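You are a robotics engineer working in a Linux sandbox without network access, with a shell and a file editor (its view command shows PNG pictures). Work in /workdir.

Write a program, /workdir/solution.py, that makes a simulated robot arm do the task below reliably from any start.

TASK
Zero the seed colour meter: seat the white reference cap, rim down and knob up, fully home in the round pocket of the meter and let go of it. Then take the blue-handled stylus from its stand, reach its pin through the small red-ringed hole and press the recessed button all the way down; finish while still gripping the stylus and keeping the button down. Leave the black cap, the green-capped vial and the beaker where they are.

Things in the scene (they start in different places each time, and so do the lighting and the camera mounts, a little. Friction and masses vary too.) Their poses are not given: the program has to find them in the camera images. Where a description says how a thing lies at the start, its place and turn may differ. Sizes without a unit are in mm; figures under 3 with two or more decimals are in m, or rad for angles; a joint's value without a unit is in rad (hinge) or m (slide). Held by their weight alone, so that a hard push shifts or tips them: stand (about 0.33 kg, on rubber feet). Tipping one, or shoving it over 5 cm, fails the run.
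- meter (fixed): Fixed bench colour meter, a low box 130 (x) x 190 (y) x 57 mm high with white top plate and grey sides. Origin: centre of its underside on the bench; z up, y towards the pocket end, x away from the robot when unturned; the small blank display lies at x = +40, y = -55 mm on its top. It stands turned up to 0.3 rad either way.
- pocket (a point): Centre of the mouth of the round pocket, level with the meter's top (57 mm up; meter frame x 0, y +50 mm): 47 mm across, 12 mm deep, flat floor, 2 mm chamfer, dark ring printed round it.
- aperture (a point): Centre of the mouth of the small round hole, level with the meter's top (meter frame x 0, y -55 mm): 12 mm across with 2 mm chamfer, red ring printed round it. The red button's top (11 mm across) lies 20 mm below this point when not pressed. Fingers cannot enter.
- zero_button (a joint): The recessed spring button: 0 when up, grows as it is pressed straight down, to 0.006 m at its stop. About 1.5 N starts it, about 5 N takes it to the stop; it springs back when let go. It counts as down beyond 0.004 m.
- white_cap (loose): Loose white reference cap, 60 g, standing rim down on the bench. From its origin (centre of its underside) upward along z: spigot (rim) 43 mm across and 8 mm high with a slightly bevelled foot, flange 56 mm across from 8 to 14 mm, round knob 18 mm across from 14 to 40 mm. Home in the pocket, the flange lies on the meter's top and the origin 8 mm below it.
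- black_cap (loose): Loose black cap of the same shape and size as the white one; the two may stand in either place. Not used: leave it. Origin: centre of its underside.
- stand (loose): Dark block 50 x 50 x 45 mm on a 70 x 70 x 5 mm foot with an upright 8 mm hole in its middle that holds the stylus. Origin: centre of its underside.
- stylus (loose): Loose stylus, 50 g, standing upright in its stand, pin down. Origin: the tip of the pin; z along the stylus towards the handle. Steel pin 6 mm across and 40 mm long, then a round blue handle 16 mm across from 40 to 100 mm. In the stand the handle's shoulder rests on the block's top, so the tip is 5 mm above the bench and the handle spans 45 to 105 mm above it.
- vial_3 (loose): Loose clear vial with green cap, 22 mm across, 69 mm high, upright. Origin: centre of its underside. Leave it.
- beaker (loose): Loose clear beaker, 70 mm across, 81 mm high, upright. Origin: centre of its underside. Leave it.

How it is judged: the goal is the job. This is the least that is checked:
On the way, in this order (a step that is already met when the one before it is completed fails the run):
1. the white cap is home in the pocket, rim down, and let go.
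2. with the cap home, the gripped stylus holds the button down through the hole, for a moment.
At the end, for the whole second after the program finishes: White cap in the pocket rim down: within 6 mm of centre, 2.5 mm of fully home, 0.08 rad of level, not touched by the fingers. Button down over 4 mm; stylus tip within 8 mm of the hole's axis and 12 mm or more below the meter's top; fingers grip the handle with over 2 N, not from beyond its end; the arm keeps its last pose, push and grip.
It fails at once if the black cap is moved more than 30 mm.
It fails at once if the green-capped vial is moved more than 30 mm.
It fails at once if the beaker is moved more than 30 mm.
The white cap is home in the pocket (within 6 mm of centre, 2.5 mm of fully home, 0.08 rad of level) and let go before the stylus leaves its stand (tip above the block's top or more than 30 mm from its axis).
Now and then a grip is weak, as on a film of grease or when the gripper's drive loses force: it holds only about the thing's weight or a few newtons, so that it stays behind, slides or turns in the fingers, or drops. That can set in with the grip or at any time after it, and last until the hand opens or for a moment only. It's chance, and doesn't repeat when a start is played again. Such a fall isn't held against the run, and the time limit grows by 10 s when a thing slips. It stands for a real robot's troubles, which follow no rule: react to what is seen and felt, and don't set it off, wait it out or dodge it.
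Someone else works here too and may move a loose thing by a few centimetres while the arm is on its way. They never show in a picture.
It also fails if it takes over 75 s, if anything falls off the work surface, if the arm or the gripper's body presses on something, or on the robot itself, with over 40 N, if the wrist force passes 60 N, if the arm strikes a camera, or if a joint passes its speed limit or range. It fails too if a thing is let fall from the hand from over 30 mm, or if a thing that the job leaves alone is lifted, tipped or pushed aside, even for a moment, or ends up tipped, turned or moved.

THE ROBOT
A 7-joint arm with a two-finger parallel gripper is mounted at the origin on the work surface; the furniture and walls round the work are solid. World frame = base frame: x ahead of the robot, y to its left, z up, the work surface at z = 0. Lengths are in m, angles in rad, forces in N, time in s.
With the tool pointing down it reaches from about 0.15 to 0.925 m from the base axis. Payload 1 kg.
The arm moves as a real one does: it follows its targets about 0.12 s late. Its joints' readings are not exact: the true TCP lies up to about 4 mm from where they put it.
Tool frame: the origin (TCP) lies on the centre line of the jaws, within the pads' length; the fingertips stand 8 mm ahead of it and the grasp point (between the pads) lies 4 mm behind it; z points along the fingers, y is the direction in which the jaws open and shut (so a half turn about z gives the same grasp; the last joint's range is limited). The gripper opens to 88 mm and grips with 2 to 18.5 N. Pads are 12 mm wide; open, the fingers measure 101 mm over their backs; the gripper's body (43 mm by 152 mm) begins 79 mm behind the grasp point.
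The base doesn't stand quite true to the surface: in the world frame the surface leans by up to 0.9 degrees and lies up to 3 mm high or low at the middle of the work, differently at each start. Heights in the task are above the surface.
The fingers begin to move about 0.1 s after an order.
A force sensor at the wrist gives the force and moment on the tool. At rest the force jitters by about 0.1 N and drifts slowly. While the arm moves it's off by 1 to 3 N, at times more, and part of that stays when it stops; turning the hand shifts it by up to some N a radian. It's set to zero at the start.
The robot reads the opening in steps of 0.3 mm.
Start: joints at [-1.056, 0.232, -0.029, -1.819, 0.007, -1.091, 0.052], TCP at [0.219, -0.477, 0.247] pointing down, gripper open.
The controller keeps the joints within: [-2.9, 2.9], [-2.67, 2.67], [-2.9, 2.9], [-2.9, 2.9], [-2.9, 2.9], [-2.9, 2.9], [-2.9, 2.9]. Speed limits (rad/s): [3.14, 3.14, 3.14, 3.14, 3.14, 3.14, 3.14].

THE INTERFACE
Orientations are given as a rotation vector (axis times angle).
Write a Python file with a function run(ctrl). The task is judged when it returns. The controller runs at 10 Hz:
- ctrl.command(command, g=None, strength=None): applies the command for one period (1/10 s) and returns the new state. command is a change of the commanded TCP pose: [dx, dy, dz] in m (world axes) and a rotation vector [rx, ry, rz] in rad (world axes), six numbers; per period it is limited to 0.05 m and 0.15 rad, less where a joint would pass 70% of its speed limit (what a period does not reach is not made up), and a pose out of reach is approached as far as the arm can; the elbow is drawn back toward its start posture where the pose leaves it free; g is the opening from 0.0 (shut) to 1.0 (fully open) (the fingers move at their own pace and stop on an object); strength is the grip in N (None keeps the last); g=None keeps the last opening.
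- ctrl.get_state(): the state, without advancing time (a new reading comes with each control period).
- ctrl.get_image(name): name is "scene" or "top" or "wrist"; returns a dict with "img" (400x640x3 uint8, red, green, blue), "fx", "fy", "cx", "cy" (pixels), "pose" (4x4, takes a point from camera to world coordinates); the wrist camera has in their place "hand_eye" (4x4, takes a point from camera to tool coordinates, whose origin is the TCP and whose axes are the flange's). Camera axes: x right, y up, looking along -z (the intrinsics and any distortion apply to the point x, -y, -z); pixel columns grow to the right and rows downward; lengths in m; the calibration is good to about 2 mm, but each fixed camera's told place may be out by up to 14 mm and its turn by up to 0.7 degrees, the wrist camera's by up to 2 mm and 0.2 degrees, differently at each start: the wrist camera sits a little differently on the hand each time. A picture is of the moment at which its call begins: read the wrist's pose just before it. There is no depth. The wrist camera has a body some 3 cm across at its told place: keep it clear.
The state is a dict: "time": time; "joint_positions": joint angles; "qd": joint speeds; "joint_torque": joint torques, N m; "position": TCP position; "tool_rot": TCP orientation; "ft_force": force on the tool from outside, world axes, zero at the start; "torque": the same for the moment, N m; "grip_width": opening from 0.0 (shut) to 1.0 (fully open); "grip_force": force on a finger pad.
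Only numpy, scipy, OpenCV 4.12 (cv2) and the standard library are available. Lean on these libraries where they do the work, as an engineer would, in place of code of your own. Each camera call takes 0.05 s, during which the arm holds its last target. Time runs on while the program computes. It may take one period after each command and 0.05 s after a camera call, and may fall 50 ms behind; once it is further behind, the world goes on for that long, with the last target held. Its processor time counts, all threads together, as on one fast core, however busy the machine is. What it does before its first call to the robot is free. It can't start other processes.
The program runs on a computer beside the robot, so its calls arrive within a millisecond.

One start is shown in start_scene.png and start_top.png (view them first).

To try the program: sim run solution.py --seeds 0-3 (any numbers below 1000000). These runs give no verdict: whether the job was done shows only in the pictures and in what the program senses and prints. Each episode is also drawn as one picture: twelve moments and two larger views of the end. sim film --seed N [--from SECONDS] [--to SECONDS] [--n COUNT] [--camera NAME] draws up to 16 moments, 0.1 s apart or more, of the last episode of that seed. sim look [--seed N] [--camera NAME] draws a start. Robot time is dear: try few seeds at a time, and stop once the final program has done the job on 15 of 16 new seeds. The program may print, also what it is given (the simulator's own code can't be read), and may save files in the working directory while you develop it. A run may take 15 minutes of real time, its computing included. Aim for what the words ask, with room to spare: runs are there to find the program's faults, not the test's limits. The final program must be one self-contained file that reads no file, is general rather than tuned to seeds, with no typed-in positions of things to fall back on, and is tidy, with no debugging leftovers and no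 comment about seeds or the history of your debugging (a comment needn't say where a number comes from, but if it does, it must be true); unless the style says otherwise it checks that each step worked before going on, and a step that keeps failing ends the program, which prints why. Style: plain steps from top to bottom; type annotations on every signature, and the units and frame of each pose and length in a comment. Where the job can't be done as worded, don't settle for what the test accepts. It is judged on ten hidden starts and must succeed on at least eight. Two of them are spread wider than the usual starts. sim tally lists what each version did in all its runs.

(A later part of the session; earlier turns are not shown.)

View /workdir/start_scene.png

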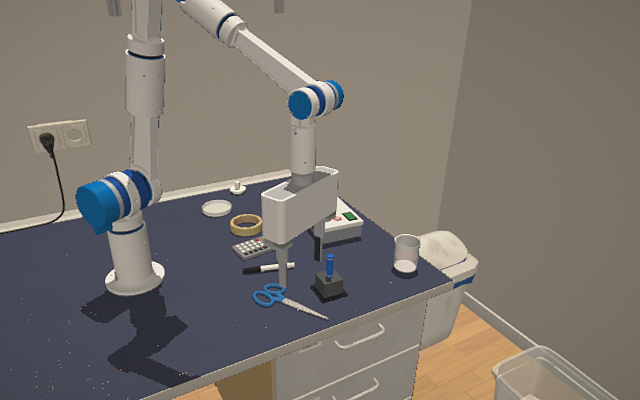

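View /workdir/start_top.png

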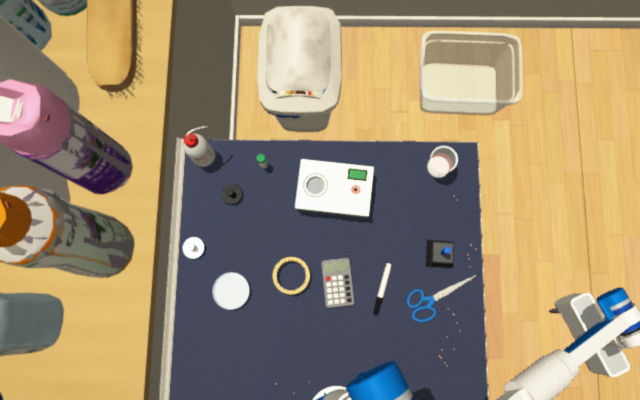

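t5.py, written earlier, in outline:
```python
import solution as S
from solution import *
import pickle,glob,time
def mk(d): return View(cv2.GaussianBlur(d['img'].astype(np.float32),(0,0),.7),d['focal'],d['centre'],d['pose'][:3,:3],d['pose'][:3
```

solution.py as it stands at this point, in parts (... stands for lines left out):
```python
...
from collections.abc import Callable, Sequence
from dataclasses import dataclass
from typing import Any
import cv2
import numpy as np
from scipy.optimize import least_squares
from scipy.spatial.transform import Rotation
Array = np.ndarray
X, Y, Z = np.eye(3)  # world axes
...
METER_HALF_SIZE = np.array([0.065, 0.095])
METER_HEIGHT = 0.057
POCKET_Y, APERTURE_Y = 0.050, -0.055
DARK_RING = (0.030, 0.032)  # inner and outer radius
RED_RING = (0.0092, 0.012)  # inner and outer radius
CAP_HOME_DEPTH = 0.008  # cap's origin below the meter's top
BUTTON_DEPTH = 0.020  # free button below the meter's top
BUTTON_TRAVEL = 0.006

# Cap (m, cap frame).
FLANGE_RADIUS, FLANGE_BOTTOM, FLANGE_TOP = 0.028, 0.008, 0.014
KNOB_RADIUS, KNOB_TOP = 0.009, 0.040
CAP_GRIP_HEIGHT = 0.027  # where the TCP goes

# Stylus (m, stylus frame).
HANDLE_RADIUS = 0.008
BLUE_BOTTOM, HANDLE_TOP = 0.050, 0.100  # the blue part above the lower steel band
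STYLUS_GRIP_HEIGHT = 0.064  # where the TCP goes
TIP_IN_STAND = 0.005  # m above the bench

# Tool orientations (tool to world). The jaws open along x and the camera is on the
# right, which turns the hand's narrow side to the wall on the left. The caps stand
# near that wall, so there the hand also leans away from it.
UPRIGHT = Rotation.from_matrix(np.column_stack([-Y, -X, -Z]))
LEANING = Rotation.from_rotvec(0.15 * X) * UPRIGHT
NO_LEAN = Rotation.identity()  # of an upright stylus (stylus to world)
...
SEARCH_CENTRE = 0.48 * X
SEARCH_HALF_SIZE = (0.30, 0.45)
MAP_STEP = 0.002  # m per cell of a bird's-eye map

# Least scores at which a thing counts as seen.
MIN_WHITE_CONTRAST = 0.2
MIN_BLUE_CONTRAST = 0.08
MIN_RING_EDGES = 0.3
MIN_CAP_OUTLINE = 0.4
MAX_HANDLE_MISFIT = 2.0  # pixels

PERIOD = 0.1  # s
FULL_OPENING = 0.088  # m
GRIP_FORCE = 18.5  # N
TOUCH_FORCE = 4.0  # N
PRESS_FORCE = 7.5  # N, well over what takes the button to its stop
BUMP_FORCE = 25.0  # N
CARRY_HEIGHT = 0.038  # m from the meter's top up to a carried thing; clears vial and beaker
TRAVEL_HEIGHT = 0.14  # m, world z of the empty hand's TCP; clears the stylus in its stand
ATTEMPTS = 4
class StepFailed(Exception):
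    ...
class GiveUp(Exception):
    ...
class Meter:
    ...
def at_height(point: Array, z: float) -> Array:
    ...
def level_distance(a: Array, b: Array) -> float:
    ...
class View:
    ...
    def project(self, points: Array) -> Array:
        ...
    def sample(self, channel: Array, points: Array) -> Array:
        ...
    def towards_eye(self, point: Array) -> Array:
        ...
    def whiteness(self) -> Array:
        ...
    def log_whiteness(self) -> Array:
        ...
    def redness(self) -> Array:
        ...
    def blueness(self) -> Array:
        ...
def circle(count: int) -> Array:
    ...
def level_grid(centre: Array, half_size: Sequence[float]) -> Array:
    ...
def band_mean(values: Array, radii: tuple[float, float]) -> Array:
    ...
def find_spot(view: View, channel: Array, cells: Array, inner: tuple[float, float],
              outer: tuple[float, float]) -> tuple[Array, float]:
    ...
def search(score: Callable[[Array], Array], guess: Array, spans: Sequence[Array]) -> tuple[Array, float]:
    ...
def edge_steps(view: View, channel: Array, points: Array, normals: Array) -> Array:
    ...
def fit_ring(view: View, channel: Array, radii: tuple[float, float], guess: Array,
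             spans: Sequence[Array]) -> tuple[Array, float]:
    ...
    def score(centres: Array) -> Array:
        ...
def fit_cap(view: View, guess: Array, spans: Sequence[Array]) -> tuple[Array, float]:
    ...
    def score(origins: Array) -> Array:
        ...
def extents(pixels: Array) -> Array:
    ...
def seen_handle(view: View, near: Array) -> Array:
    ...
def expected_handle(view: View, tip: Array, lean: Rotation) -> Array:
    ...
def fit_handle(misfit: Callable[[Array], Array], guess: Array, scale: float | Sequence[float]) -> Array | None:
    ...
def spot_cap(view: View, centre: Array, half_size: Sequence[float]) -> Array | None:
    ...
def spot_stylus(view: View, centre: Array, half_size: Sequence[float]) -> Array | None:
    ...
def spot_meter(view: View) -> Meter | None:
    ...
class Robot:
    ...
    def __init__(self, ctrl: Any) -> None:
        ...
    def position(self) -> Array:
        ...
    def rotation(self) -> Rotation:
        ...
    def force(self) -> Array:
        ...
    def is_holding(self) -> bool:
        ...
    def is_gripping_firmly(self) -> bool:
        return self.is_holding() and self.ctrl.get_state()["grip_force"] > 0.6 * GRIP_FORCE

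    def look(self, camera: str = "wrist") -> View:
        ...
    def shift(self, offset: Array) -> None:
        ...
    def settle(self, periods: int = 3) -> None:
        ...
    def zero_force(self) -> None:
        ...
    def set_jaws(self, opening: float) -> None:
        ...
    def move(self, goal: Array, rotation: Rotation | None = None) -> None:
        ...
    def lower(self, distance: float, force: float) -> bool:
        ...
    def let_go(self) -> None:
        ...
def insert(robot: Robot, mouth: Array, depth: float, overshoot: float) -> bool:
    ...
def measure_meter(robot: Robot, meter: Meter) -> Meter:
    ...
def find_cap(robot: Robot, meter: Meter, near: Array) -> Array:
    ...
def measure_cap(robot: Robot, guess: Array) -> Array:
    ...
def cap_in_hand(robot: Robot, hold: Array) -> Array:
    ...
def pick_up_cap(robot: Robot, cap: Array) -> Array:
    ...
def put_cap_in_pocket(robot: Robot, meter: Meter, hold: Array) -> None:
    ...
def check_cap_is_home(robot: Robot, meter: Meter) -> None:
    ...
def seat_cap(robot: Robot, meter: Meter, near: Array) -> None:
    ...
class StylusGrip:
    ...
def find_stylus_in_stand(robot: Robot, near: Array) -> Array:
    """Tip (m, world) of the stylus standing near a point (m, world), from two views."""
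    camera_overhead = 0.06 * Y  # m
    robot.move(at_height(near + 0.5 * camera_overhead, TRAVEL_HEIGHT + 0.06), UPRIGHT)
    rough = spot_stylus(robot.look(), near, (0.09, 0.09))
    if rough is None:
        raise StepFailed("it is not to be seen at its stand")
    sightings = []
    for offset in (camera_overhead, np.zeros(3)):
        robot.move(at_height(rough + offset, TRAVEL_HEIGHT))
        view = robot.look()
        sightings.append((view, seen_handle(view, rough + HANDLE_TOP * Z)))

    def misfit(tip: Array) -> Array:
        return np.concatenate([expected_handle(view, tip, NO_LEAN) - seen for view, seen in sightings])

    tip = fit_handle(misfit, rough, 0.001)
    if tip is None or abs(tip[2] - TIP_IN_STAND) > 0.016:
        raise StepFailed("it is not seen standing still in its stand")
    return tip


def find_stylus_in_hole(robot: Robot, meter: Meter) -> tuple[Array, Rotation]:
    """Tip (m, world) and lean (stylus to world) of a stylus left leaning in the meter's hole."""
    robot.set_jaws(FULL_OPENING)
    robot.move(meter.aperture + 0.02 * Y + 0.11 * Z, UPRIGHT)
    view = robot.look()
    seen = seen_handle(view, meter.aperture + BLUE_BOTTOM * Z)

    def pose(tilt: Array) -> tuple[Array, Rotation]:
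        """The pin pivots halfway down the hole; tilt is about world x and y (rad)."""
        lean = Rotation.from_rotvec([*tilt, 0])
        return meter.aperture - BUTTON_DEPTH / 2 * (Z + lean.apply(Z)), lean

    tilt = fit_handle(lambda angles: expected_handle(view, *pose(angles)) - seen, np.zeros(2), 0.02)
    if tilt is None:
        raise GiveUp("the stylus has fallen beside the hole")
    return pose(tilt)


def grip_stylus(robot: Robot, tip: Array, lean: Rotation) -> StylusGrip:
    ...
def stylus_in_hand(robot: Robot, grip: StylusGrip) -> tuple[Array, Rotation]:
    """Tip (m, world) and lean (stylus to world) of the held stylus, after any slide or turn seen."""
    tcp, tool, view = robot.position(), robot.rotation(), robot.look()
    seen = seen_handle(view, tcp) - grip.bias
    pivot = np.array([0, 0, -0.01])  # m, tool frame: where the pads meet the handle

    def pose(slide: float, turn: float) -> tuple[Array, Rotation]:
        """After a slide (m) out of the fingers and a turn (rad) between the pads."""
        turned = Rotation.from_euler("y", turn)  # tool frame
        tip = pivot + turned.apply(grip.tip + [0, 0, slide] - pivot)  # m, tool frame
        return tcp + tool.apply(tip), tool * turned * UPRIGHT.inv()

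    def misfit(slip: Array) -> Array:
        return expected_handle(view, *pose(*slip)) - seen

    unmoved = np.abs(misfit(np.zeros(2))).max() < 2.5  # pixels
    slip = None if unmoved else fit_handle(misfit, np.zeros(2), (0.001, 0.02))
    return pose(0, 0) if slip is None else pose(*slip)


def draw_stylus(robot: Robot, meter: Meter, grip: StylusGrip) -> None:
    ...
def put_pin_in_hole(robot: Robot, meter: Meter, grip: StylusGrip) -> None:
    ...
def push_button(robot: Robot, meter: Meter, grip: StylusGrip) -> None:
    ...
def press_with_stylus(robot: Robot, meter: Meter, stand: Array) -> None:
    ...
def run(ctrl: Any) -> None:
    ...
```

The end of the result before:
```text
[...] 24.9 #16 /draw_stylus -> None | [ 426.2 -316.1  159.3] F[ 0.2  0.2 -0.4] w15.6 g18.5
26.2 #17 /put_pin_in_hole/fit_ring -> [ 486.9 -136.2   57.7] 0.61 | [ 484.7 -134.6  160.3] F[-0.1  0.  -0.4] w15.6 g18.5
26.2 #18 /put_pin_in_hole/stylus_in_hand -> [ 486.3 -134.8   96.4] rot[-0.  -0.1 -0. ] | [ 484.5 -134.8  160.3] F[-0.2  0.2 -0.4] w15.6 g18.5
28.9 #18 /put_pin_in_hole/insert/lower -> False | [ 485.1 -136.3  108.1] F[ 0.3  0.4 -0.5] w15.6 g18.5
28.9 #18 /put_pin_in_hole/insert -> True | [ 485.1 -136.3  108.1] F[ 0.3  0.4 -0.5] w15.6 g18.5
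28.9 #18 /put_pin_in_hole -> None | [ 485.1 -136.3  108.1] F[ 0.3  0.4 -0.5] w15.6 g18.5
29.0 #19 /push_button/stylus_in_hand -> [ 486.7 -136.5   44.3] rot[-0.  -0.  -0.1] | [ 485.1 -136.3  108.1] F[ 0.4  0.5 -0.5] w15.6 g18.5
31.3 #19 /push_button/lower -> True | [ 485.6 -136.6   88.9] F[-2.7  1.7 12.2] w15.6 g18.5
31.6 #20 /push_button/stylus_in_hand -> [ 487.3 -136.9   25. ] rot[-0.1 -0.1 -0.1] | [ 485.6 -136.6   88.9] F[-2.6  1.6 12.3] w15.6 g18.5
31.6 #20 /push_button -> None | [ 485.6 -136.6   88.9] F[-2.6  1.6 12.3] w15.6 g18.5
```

```bash
cd /workdir; cat > t7.py <<'E'
from t5 import *
np.set_printoptions(precision=2)
I=[]
for f in sorted(glob.glob('d/b_*')):
    D,L=pickle.load(open(f,'rb'));V={k:mk(x[0]) for k,x in D.items()};P={k:x[1]['position'] for k,x in D.items()}
    v=V['s1'];r=v.img[:150,:,0];g=r[:-2]-r[2:];rows=g.argmax(0);cols=np.arange(640)
    y=rows+1.;n=(np.stack([cols,y],1)-v.centre)/v.focal
    def res(p):
        u=n*(1-p[0]*(n**2).sum(1))[:,None];return (u[:,1]-p[1]-p[2]*u[:,0])*380
    q=least_squares(res,[0,np.median(n[:,1]),0],loss='cauchy');print(f,v.focal,v.centre,'k1',q.x[0].round(3),np.median(y),np.median(abs(q.fun)).round(2))
    g=P['s2']-.064*Z;H={k:seen_handle(V[k],g+.08*Z) for k in ('s0','s1','s2')}
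    def res(p,ks):
        if len(p)>3:S.BLUE_BOTTOM=p[3];S.HANDLE_RADIUS=p[4]
        return np.concatenate([expected_handle(V[k],p[:3],I0)-H[k] for k in ks])
    r=least_squares(res,np.r_[g,.047,.008],args=(['s0','s1','s2'],),x_scale=1e-3,loss='soft_l1');print('  all',r.x*1e3,r.fun.mean().round(2),r.fun.std().round(2))
    row=[]
    for k in ('s0','s1','s2'):
        u=V[k].project(r.x[:3]+.075*Z).astype(int)-60;u=np.maximum(u,0);im=cv2.resize(D[k][0]['img'][u[1]:u[1]+120,u[0]:u[0]+120],(480,480),interpolation=0)
        for h in (.04,r.x[3],.1):
            for p in V[k].project(r.x[:3]+h*Z+.008*circle(32)): cv2.circle(im,tuple(((p-u+.5)*4).astype(int).tolist()),1,(255,255,0),-1)
        row.append(im)
    I.append(np.vstack(row))
    h0=seen_handle(V['s3'],P['s3']);print('  ',[(lambda d:(float(d.min().round(1)),float(d.max().round(1))))(seen_handle(V[k],P[k])-h0) for k in ('s4','s5','s6')])
cv2.imwrite('m.png',np.hstack([I[0],I[3],I[4],I[6]])[...,::-1])
E
python3 t7.py
```

View /workdir/m.png

```text
d/b_17245955.pkl [382.67 382.67] [320.75 205.89] k1 0.001 44.0 0.27
  all [ 411.   -271.12    8.36   48.12    7.82] 0.06 0.77
   [(-0.4, 0.7), (-1.0, 0.8), (-1.7, 0.7)]
d/b_17246604.pkl [382.67 382.67] [320.75 205.89] k1 0.022 92.0 36.82
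  all [ 491.01 -220.04    9.63   47.94    7.71] 0.0 0.89
   [(-0.8, 0.4), (-1.1, 0.4), (-1.1, 1.0)]
d/b_17251521.pkl [382.67 382.67] [320.75 205.89] k1 -0.003 102.0 0.28
  all [ 417.81 -307.46   11.86   47.54    7.68] 0.08 0.77
   [(-0.6, 1.0), (-1.4, 0.4), (-2.2, 1.0)]
d/b_17261851.pkl [382.67 382.67] [320.75 205.89] k1 0.001 39.0 0.26
  all [ 474.66 -267.2     4.87   48.14    7.72] -0.01 0.4
   [(0.0, 0.6), (-1.0, 0.4), (-1.4, 0.7)]
d/b_17293157.pkl [382.67 382.67] [320.75 205.89] k1 0.001 112.0 0.28
  all [ 426.21 -317.22    0.51   49.73    7.59] 0.04 0.73
   [(0.0, 1.0), (-1.0, 1.0), (-1.4, 1.0)]
d/b_17303869.pkl [382.67 382.67] [320.75 205.89] k1 0.001 16.0 0.26
  all [ 417.03 -254.16    8.83   48.1     7.7 ] -0.01 0.47
   [(-0.6, 0.2), (-1.1, 0.3), (-1.4, 0.5)]
d/b_516.pkl [382.67 382.67] [320.75 205.89] k1 0.0 50.0 0.24
  all [ 442.72 -273.34   10.86   48.32    7.81] 0.02 0.55
   [(-1.0, 0.2), (-1.0, 0.6), (-1.4, 0.4)]
```

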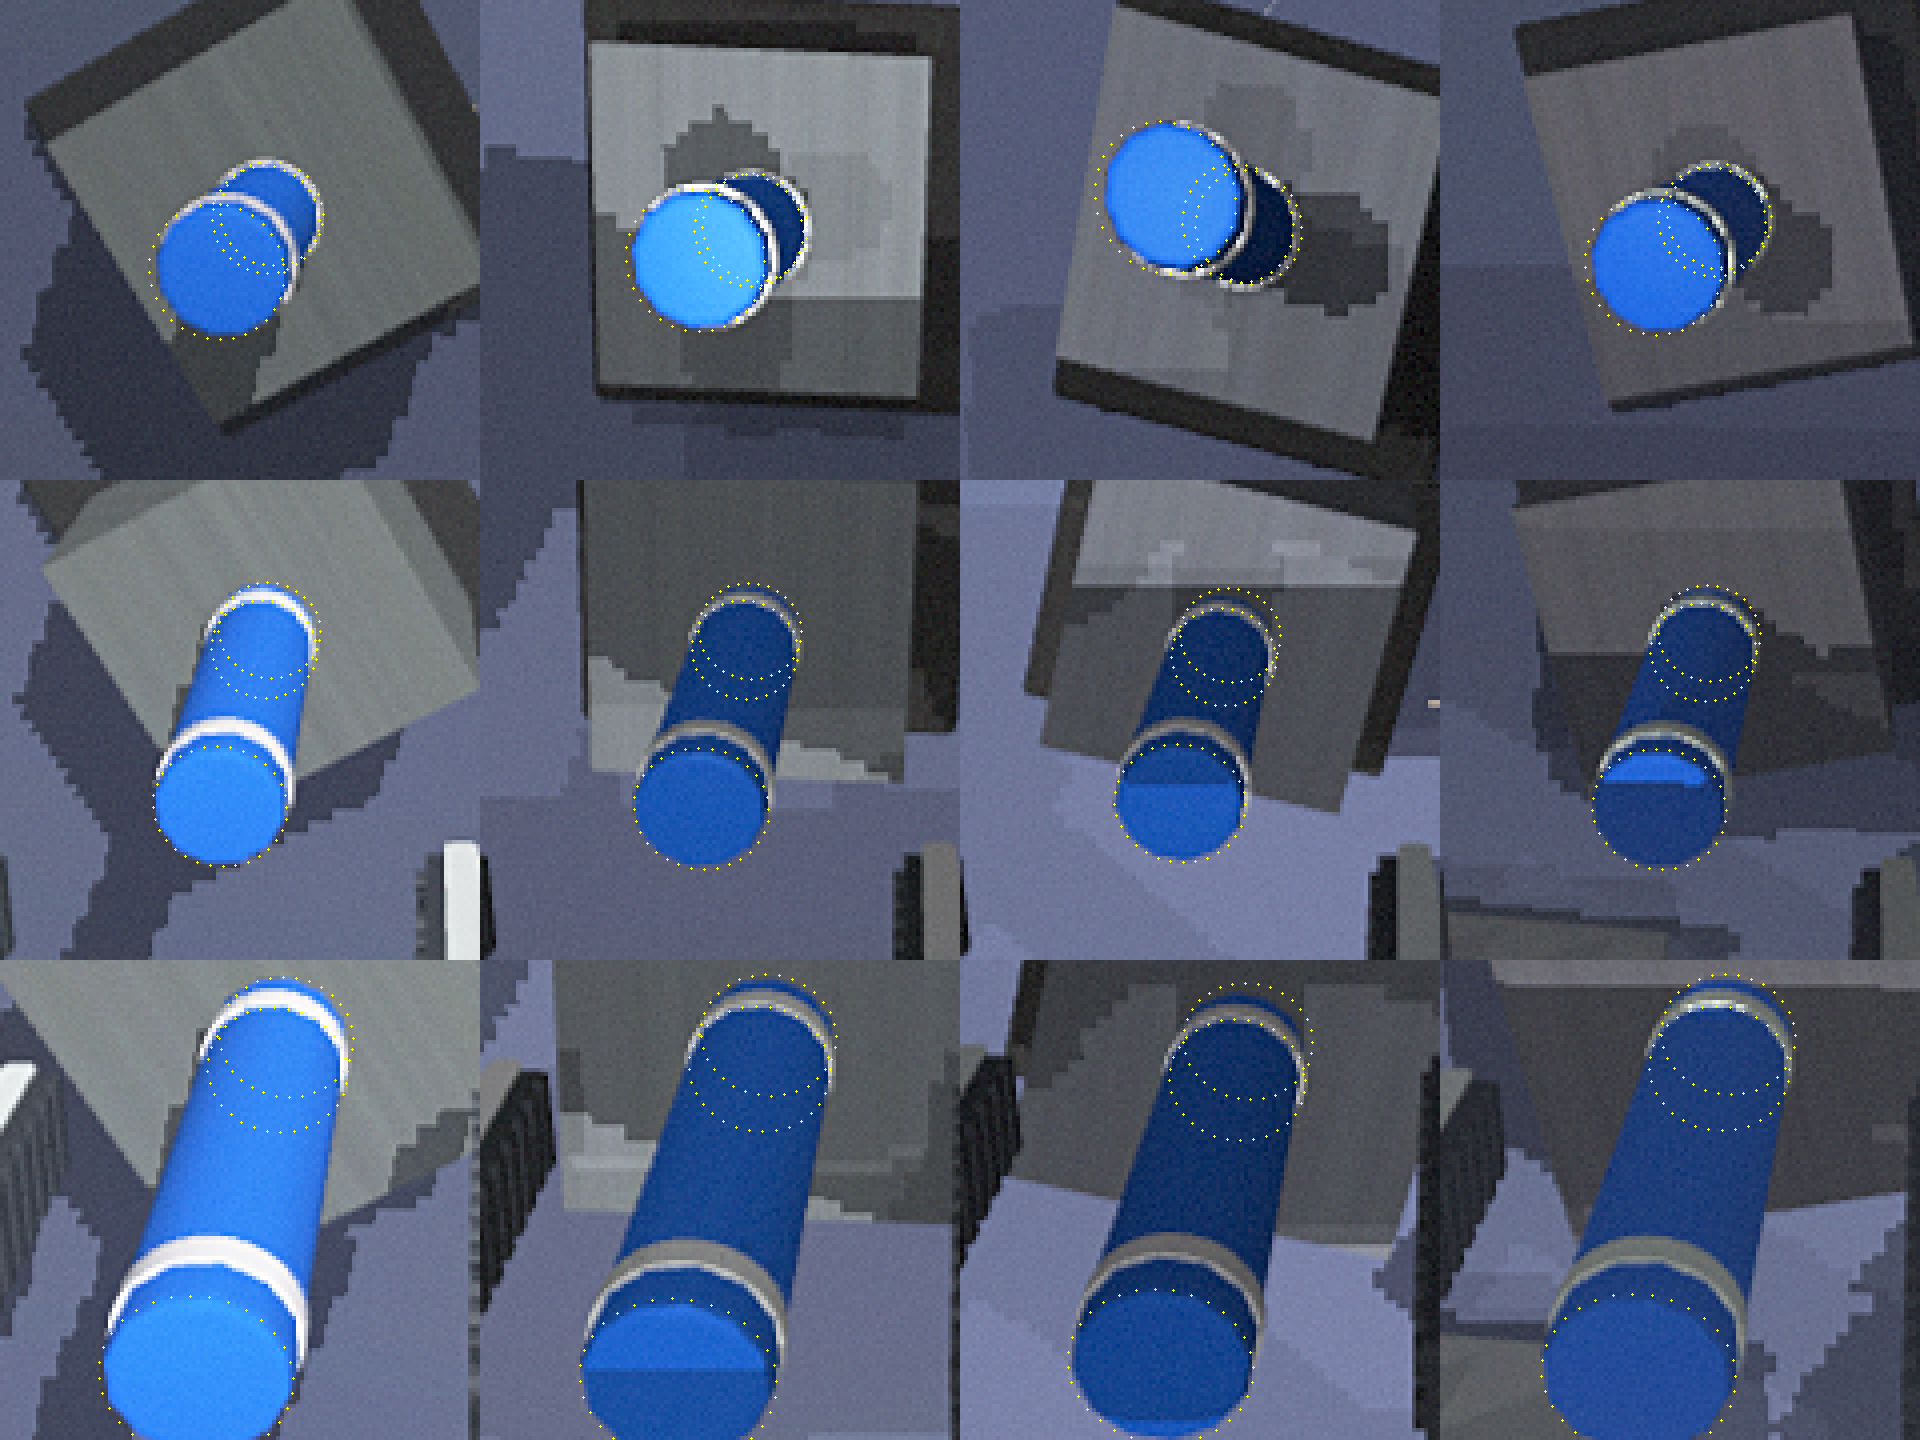

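```bash
cd /workdir; sed -i 's/^HANDLE_RADIUS = 0.008/HANDLE_RADIUS = 0.0077  # as the blue shows in pictures/; s/0.050, 0.100/0.048, 0.100/; s/camera_overhead = 0.06/camera_overhead = 0.08/; s/MAX_HANDLE_MISFIT = 2.0/MAX_HANDLE_MISFIT = 2.5/; s/max() < 2.5  # pixels/max() < 3  # pixels/' solution.py; cat solution.py harness.py > dev.py; sim run dev.py --seeds 26-33 | grep -v 'drawn\|printed' | sed 's/peaks ([^)]*)//'
```

```text
seed 26: ran (34.4 s, 0.35 s of it while the program computed)
  : {'wrist_N': 11.2, 'joint_speed': 0.37}
    The white cap is home.
    The button is held on its stop with 11.0 N.
    end 32.0 minF 10.6 weak []..[] n=0 d/r_88318408
seed 27: ran (34.04 s, 0.39 s of it while the program computed)
  : {'wrist_N': 11.93, 'joint_speed': 0.36}; upsets: ['white_cap was moved 32 mm at 3.4 s']
    The white cap is home.
    The button is held on its stop with 11.6 N.
    end 31.6 minF 11.2 weak []..[] n=0 d/r_88272225
seed 28: ran (44.08 s, 0.38 s of it while the program computed)
  : {'wrist_N': 9.19, 'joint_speed': 0.35}
    Cap: the grip on the knob is weak.
    The white cap is home.
    The button is held on its stop with 9.5 N.
    end 41.7 minF 8.5 weak [9.7]..[12.9] n=32 d/r_88382117
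seed 29: ran (41.76 s, 0.36 s of it while the program computed)
  : {'wrist_N': 10.57, 'joint_speed': 0.36}
    The white cap is home.
    Stylus: the grip on the handle is weak.
    The button is held on its stop with 10.9 N.
    end 39.4 minF 10.4 weak [22.9]..[25.8] n=30 d/r_88405812
seed 30: ran (32.93 s, 0.38 s of it while the program computed)
  : {'wrist_N': 14.42, 'joint_speed': 0.38}
    The white cap is home.
    The button is held on its stop with 14.1 N.
    end 30.5 minF 13.9 weak []..[] n=0 d/r_88559939
seed 31: ran (35.11 s, 0.36 s of it while the program computed)
  : {'wrist_N': 10.78, 'joint_speed': 0.35}; upsets: ['white_cap was moved 18 mm at 4.7 s']
    The white cap is home.
    The button is held on its stop with 10.6 N.
    end 32.7 minF 9.6 weak []..[] n=0 d/r_88592341
seed 32: ran (44.64 s, 0.44 s of it while the program computed)
  : {'wrist_N': 12.66, 'joint_speed': 0.35}
    The white cap is home.
    Stylus: the grip on the handle is weak.
    The button is held on its stop with 12.4 N.
    end 42.2 minF 11.9 weak [24.6]..[27.6] n=30 d/r_88804153
seed 33: ran (34.21 s, 0.36 s of it while the program computed)
  : {'wrist_N': 12.33, 'joint_speed': 0.36}; upsets: ['white_cap was moved 18 mm at 4.8 s']
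    The white cap is home.
    The button is held on its stop with 11.7 N.
    end 31.8 minF 11.6 weak []..[] n=0 d/r_88708535
8 run
```

```bash
cd /workdir; grep -A8 'measure_cap -> .*w17' d/r_88382117.log | head -9; for f in 88405812 88804153; do grep -A9 'grip_stylus ->' d/r_$f.log | head -9; done; for k in 'check_cap_is_home/fit_cap' 'fit_handle' 'measure_meter ->' 'push_button/stylus_in_hand ->.*F.*[0-9][0-9 ][0-9]\.[0-9]\]' ; do grep -h "$k" d/r_88*.log | cut -d'|' -f1; done
```

View /workdir/pics/film_20_32.png

```text
9.7 #6 /pick_up_cap/measure_cap -> [652.  275.8   1.8] | [651.3 275.3  28.2] F[-0.  -0.   0.5] w17.6 g5.6
10.4 #7 /pick_up_cap/cap_in_hand/fit_cap -> [651.8 275.    1.6] 0.70 | [651.  275.3  42.8] F[-0.2 -0.1 -0.4] w17.6 g5.4
10.4 #7 /pick_up_cap/cap_in_hand -> [  0.7  -0.2 -41.2] | [651.  275.3  42.8] F[-0.2 -0.1 -0.4] w17.6 g5.4
12.2 #7 /pick_up_cap/lower -> False | [651.3 275.3  27.4] F[-0.2 -0.3  1.8] w18.0 g5.4
15.5 #8 /find_cap/find_spot -> [651.  277.4  14. ] 0.55 | [651.2 224.8 154.9] F[ 0.1 -0.1  0.1] w88.1 g0.0
15.5 #8 /find_cap/fit_cap -> [650.8 273.7   5.2] 0.62 | [651.2 224.8 154.9] F[ 0.1 -0.1  0.1] w88.1 g0.0
15.5 #8 /find_cap -> [650.8 273.7   5.2] | [651.2 224.8 154.9] F[ 0.1 -0.1  0.1] w88.1 g0.0
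17.8 #9 /pick_up_cap/measure_cap/fit_cap -> [650.7 274.6   2.2] 0.68 | [651.  273.5  70.2] F[ 0.1 -0.4  0. ] w39.9 g0.0
17.8 #9 /pick_up_cap/measure_cap -> [650.7 274.6   2.2] | [651.  273.5  70.2] F[ 0.1 -0.4  0. ] w39.9 g0.0
22.7 #14 /grip_stylus -> [ 0.1  0.8 63.6] bias 1.4 | [ 580.7 -243.4   74.4] F[ 0.1 -0.1  0.2] w15.6 g18.5
22.8 #15 /draw_stylus/stylus_in_hand -> [ 579.9 -243.5   10.8] rot[ 0.  -0.   0.1] | [ 580.7 -243.4   74.4] F[ 0.1 -0.3  0.1] w15.6 g18.5
23.4 #16 /draw_stylus/stylus_in_hand/fit_handle -> [10.5  3.5] rms 0.52 | [ 580.3 -243.4   94.7] F[ 0.1 -0.5 -0.4] w15.6 g8.6
23.4 #16 /draw_stylus/stylus_in_hand -> [ 579.5 -243.9   20.6] rot[-0.2 -0.   0. ] | [ 580.3 -243.4   94.7] F[ 0.1 -0.5 -0.4] w15.6 g8.6
25.7 #16 /draw_stylus/lower -> False | [ 580.7 -243.4   73.8] F[ 0.1 -0.4  0.8] w15.6 g8.6
28.1 #17 /find_stylus_in_stand/find_spot -> [ 580. -242.  100.] 0.20 | [ 576.3 -203.7  200.2] F[ 0.2 -0.4  0. ] w49.9 g0.0
30.0 #19 /find_stylus_in_stand/fit_handle -> [ 580.  -244.1   10.9] rms 1.99 | [ 579.  -242.9  139.6] F[ 0.1 -0.3 -0.1] w49.9 g0.0
30.0 #19 /find_stylus_in_stand -> [ 580.  -244.1   10.9] | [ 579.  -242.9  139.6] F[ 0.1 -0.3 -0.1] w49.9 g0.0
31.9 #21 /grip_stylus/fit_handle -> [-0.8] rms 0.51 | [ 579.9 -243.9   74.6] F[ 0.1 -0.4  0.6] w15.6 g18.5
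24.5 #14 /grip_stylus -> [ 0.2  0.2 63.8] bias 1.0 | [ 478.9 -323.6   70.5] F[-0.4  0.2 -0.4] w15.6 g11.5
24.5 #15 /draw_stylus/stylus_in_hand -> [ 478.7 -323.8    6.7] rot[-0.   0.  -0.1] | [ 478.9 -323.6   70.5] F[-0.2 -0.2 -0.5] w15.6 g10.1
25.2 #16 /draw_stylus/stylus_in_hand/fit_handle -> [5.4 6.8] rms 0.32 | [ 478.7 -323.6   90.9] F[-0.1 -0.1 -0.5] w15.6 g9.9
25.2 #16 /draw_stylus/stylus_in_hand -> [ 478.5 -324.4   21.8] rot[-0.4 -0.  -0.1] | [ 478.7 -323.6   90.9] F[-0.1 -0.1 -0.5] w15.6 g9.9
27.5 #16 /draw_stylus/lower -> False | [ 479.  -323.7   69.9] F[-0.3 -0.   1.2] w15.6 g9.9
29.8 #17 /find_stylus_in_stand/find_spot -> [ 478. -324.  100.] 0.20 | [ 476.6 -261.7  200.4] F[-0.1 -0.1  0.2] w49.9 g0.0
31.7 #19 /find_stylus_in_stand/fit_handle -> [ 478.5 -324.3    6.7] rms 1.91 | [ 477.  -324.5  139.6] F[-0.  0.  0.] w49.9 g0.0
31.7 #19 /find_stylus_in_stand -> [ 478.5 -324.3    6.7] | [ 477.  -324.5  139.6] F[-0.  0.  0.] w49.9 g0.0
33.7 #21 /grip_stylus/fit_handle -> [-0.2] rms 0.49 | [ 478.5 -324.2   70.7] F[-0.   0.2  0.7] w15.6 g18.5
18.1 #9 /check_cap_is_home/fit_cap -> [557.6 -17.2  52.1] 0.62 
18.6 #9 /check_cap_is_home/fit_cap -> [572.7  20.4  49.3] 0.57 
28.4 #14 /check_cap_is_home/fit_cap -> [627.   -1.   53.5] 0.64 
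17.6 #9 /check_cap_is_home/fit_cap -> [568.3  -8.9  52.6] 0.67 
17.7 #9 /check_cap_is_home/fit_cap -> [483.7 -35.6  49.2] 0.62 
18.8 #9 /check_cap_is_home/fit_cap -> [596.5  33.3  52.4] 0.60 
18.2 #9 /check_cap_is_home/fit_cap -> [618.6  60.7  48. ] 0.59 
18.4 #9 /check_cap_is_home/fit_cap -> [608.9 111.4  53.4] 0.60 
21.6 #12 /find_stylus_in_stand/fit_handle -> [ 396.  -274.9    2.8] rms 1.75 
23.6 #14 /grip_stylus/fit_handle -> [-1.6] rms 0.82 
22.1 #12 /find_stylus_in_stand/fit_handle -> [ 508.9 -293.1    5.3] rms 1.63 
24.1 #14 /grip_stylus/fit_handle -> [-0.2] rms 0.48 
31.8 #17 /find_stylus_in_stand/fit_handle -> [ 465.1 -217.3    5.5] rms 1.96 
33.8 #19 /grip_stylus/fit_handle -> [0.3] rms 0.85 
20.8 #12 /find_stylus_in_stand/fit_handle -> [ 580.8 -243.5   10.8] rms 1.75 
22.7 #14 /grip_stylus/fit_handle -> [-0.9] rms 0.59 
23.4 #16 /draw_stylus/stylus_in_hand/fit_handle -> [10.5  3.5] rms 0.52 
30.0 #19 /find_stylus_in_stand/fit_handle -> [ 580.  -244.1   10.9] rms 1.99 
31.9 #21 /grip_stylus/fit_handle -> [-0.8] rms 0.51 
20.9 #12 /find_stylus_in_stand/fit_handle -> [ 549.7 -235.5    5.3] rms 1.68 
22.9 #14 /grip_stylus/fit_handle -> [-0.8] rms 0.54 
22.5 #12 /find_stylus_in_stand/fit_handle -> [ 410.9 -295.4    2.1] rms 1.89 
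24.5 #14 /grip_stylus/fit_handle -> [-1.8] rms 0.75 
21.9 #12 /find_stylus_in_stand/fit_handle -> [ 459.9 -276.     6.6] rms 1.00 
23.9 #14 /grip_stylus/fit_handle -> [-0.6] rms 0.59 
22.5 #12 /find_stylus_in_stand/fit_handle -> [ 479.1 -323.8    6.7] rms 1.92 
24.5 #14 /grip_stylus/fit_handle -> [-0.4] rms 0.45 
25.2 #16 /draw_stylus/stylus_in_hand/fit_handle -> [5.4 6.8] rms 0.32 
31.7 #19 /find_stylus_in_stand/fit_handle -> [ 478.5 -324.3    6.7] rms 1.91 
33.7 #21 /grip_stylus/fit_handle -> [-0.2] rms 0.49 
3.9 #2 /measure_meter -> [558.6 -16.   60.1] [ 546.2 -120.3   60.1] 
4.0 #2 /measure_meter -> [574.5  20.9  57.3] [586.2 -83.5  57.3] 
4.0 #2 /measure_meter -> [628.    0.3  61.5] [ 597.8 -100.3   61.5] 
3.9 #2 /measure_meter -> [569.8  -8.2  60.6] [ 554.  -112.    60.6] 
3.6 #2 /measure_meter -> [484.7 -34.3  57.2] [ 489.2 -139.2   57.2] 
4.2 #2 /measure_meter -> [597.5  34.   60.4] [594.3 -70.9  60.4] 
4.2 #2 /measure_meter -> [619.6  61.4  56. ] [602.8 -42.2  56. ] 
4.5 #2 /measure_meter -> [610.1 112.4  61.4] [597.6   8.2  61.4]
```

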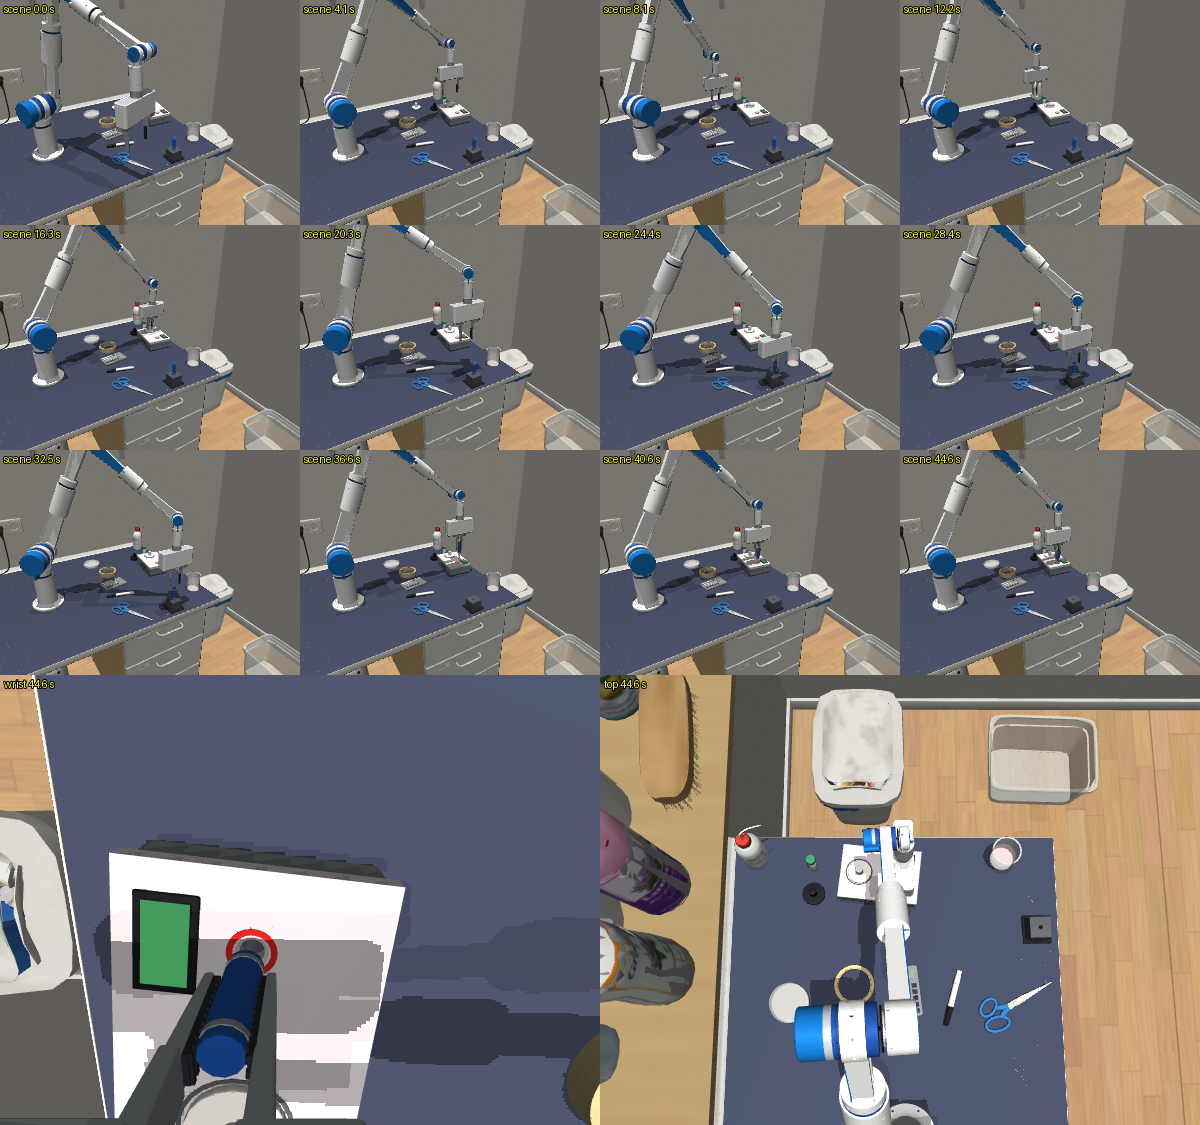

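```bash
cd /workdir; python3 - <<'E'
s=open('solution.py').read()
a=s.index("    sightings = []");b=s.index("def find_stylus_in_hole")
s=s[:a]+'''    robot.move(at_height(rough + camera_overhead, TRAVEL_HEIGHT))
    overhead = robot.look()
    robot.move(at_height(rough, TRAVEL_HEIGHT))
    slanted = robot.look()
    seen = np.concatenate([seen_handle(view, rough + HANDLE_TOP * Z) for view in (overhead, slanted)])

    def misfit(unknowns: Array) -> Array:
        """Unknowns (m, world): the tip, and the shift along x that a yaw error gives the first view."""
        tip, shift = unknowns[:3], unknowns[3] * X
        return np.r_[expected_handle(overhead, tip + shift, NO_LEAN),
                     expected_handle(slanted, tip, NO_LEAN)] - seen

    fit = fit_handle(misfit, np.r_[rough, 0], 0.001)
    if fit is None or abs(fit[2] - TIP_IN_STAND) > 0.016 or abs(fit[3]) > 0.006:
        raise StepFailed("it is not seen standing still in its stand")
    return fit[:3]


'''+s[b:]
s=s.replace("> 0.6 * GRIP_FORCE","> 0.75 * GRIP_FORCE")
open('solution.py','w').write(s)
E
cat > inj.py <<'E'
_done={}
_mm=measure_meter
def measure_meter(r,m):
    _done['m']=_mm(r,m);return _done['m']
def _inject(raw,a):
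    s=raw.get_state()
    if 'cap' not in _done and 'put_cap' in _PH[0] and level_distance(s['position'],_done['m'].pocket)<CAPD:
        _done['cap']=1;print('INJECT cap drop',s['time']);return (a[0],.35,None)
    if STY=='weak' and 'sty' not in _done and 'push_button' in _PH[0]:
        _done['sty']=1;print('INJECT weak',s['time']);return (a[0],0,2)
    if STY!='weak' and 'sty' not in _done and 'put_pin' in _PH[0] and level_distance(s['position'],_done['m'].aperture)<STY:
        _done['sty']=1;print('INJECT stylus drop',s['time']);return (a[0],.35,None)
    return a
E
cat > go.sh <<'E'
# seeds capd sty
f=dev_$1.py; cat solution.py harness.py > $f; [ -n "$2" ] && (echo "CAPD=$2;STY=$3"; cat inj.py) >> $f
sim run $f --seeds $1 | grep -v 'printed' | sed 's/peaks ([^)]*)//'; rm $f
E
bash go.sh 34 0.12 "'weak'"; bash go.sh 35 0.05 "'weak'"; bash go.sh 39 0.25 0.003;  bash go.sh 37 0.02 0.2
```

```text
seed 34: ran (34.17 s, 1.32 s of it while the program computed)
  : {'wrist_N': 1.26, 'joint_speed': 0.39}
    INJECT cap drop 11.7667
    Cap: it slipped out of the fingers.
    Cap: the cap is no longer where it was.
    Cap: the cap is no longer where it was.
    Cap: the cap is no longer where it was.
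    Stopped: the cap was not seated in 4 attempts.
    end 31.8 minF -0.3 weak []..[] n=0 d/r_90303049
seed 34 drawn, picture: /workdir/pics/film_21_34.png
1 run
seed 35: ran (50.81 s, 0.66 s of it while the program computed)
  : {'wrist_N': 11.94, 'joint_speed': 0.38}; upsets: ['white_cap was moved 22 mm at 4.0 s']
    INJECT cap drop 11.8833
    Cap: it slipped out of the fingers.
    The white cap is home.
    INJECT weak 37.1083
    Stylus: the grip does not hold the button down.
    The button is held on its stop with 11.7 N.
    end 48.4 minF 11.3 weak [37.2]..[41.4] n=42 d/r_90809848
seed 35 drawn, picture: /workdir/pics/film_22_35.png
1 run
seed 39: ran (46.09 s, 0.34 s of it while the program computed)
  : {'wrist_N': 10.92, 'joint_speed': 0.4}
    INJECT cap drop 12.5417
    Cap: it slipped out of the fingers.
    The white cap is home.
    INJECT stylus drop 36.4417
    Stylus: it slipped out of the fingers.
    The button is held on its stop with 10.3 N.
    end 43.7 minF 10.4 weak []..[] n=0 d/r_91218710
seed 39 drawn, picture: /workdir/pics/film_23_39.png
1 run
seed 37: ran (51.88 s, 0.97 s of it while the program computed)
  : {'wrist_N': 8.52, 'joint_speed': 0.36}
    INJECT cap drop 12.1667
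    Cap: it slipped out of the fingers.
    Cap: the grip on the knob is weak.
    The white cap is home.
    INJECT stylus drop 44.825
    Stylus: it slipped out of the fingers.
    Stylus: it is not to be seen at its stand.
    Stylus: it is not to be seen at its stand.
    Stylus: it is not to be seen at its stand.
    Stopped: the button was not held down in 4 attempts.
    end 49.5 minF -0.1 weak []..[] n=0 d/r_91709912
seed 37 drawn, picture: /workdir/pics/film_24_37.png
1 run
```

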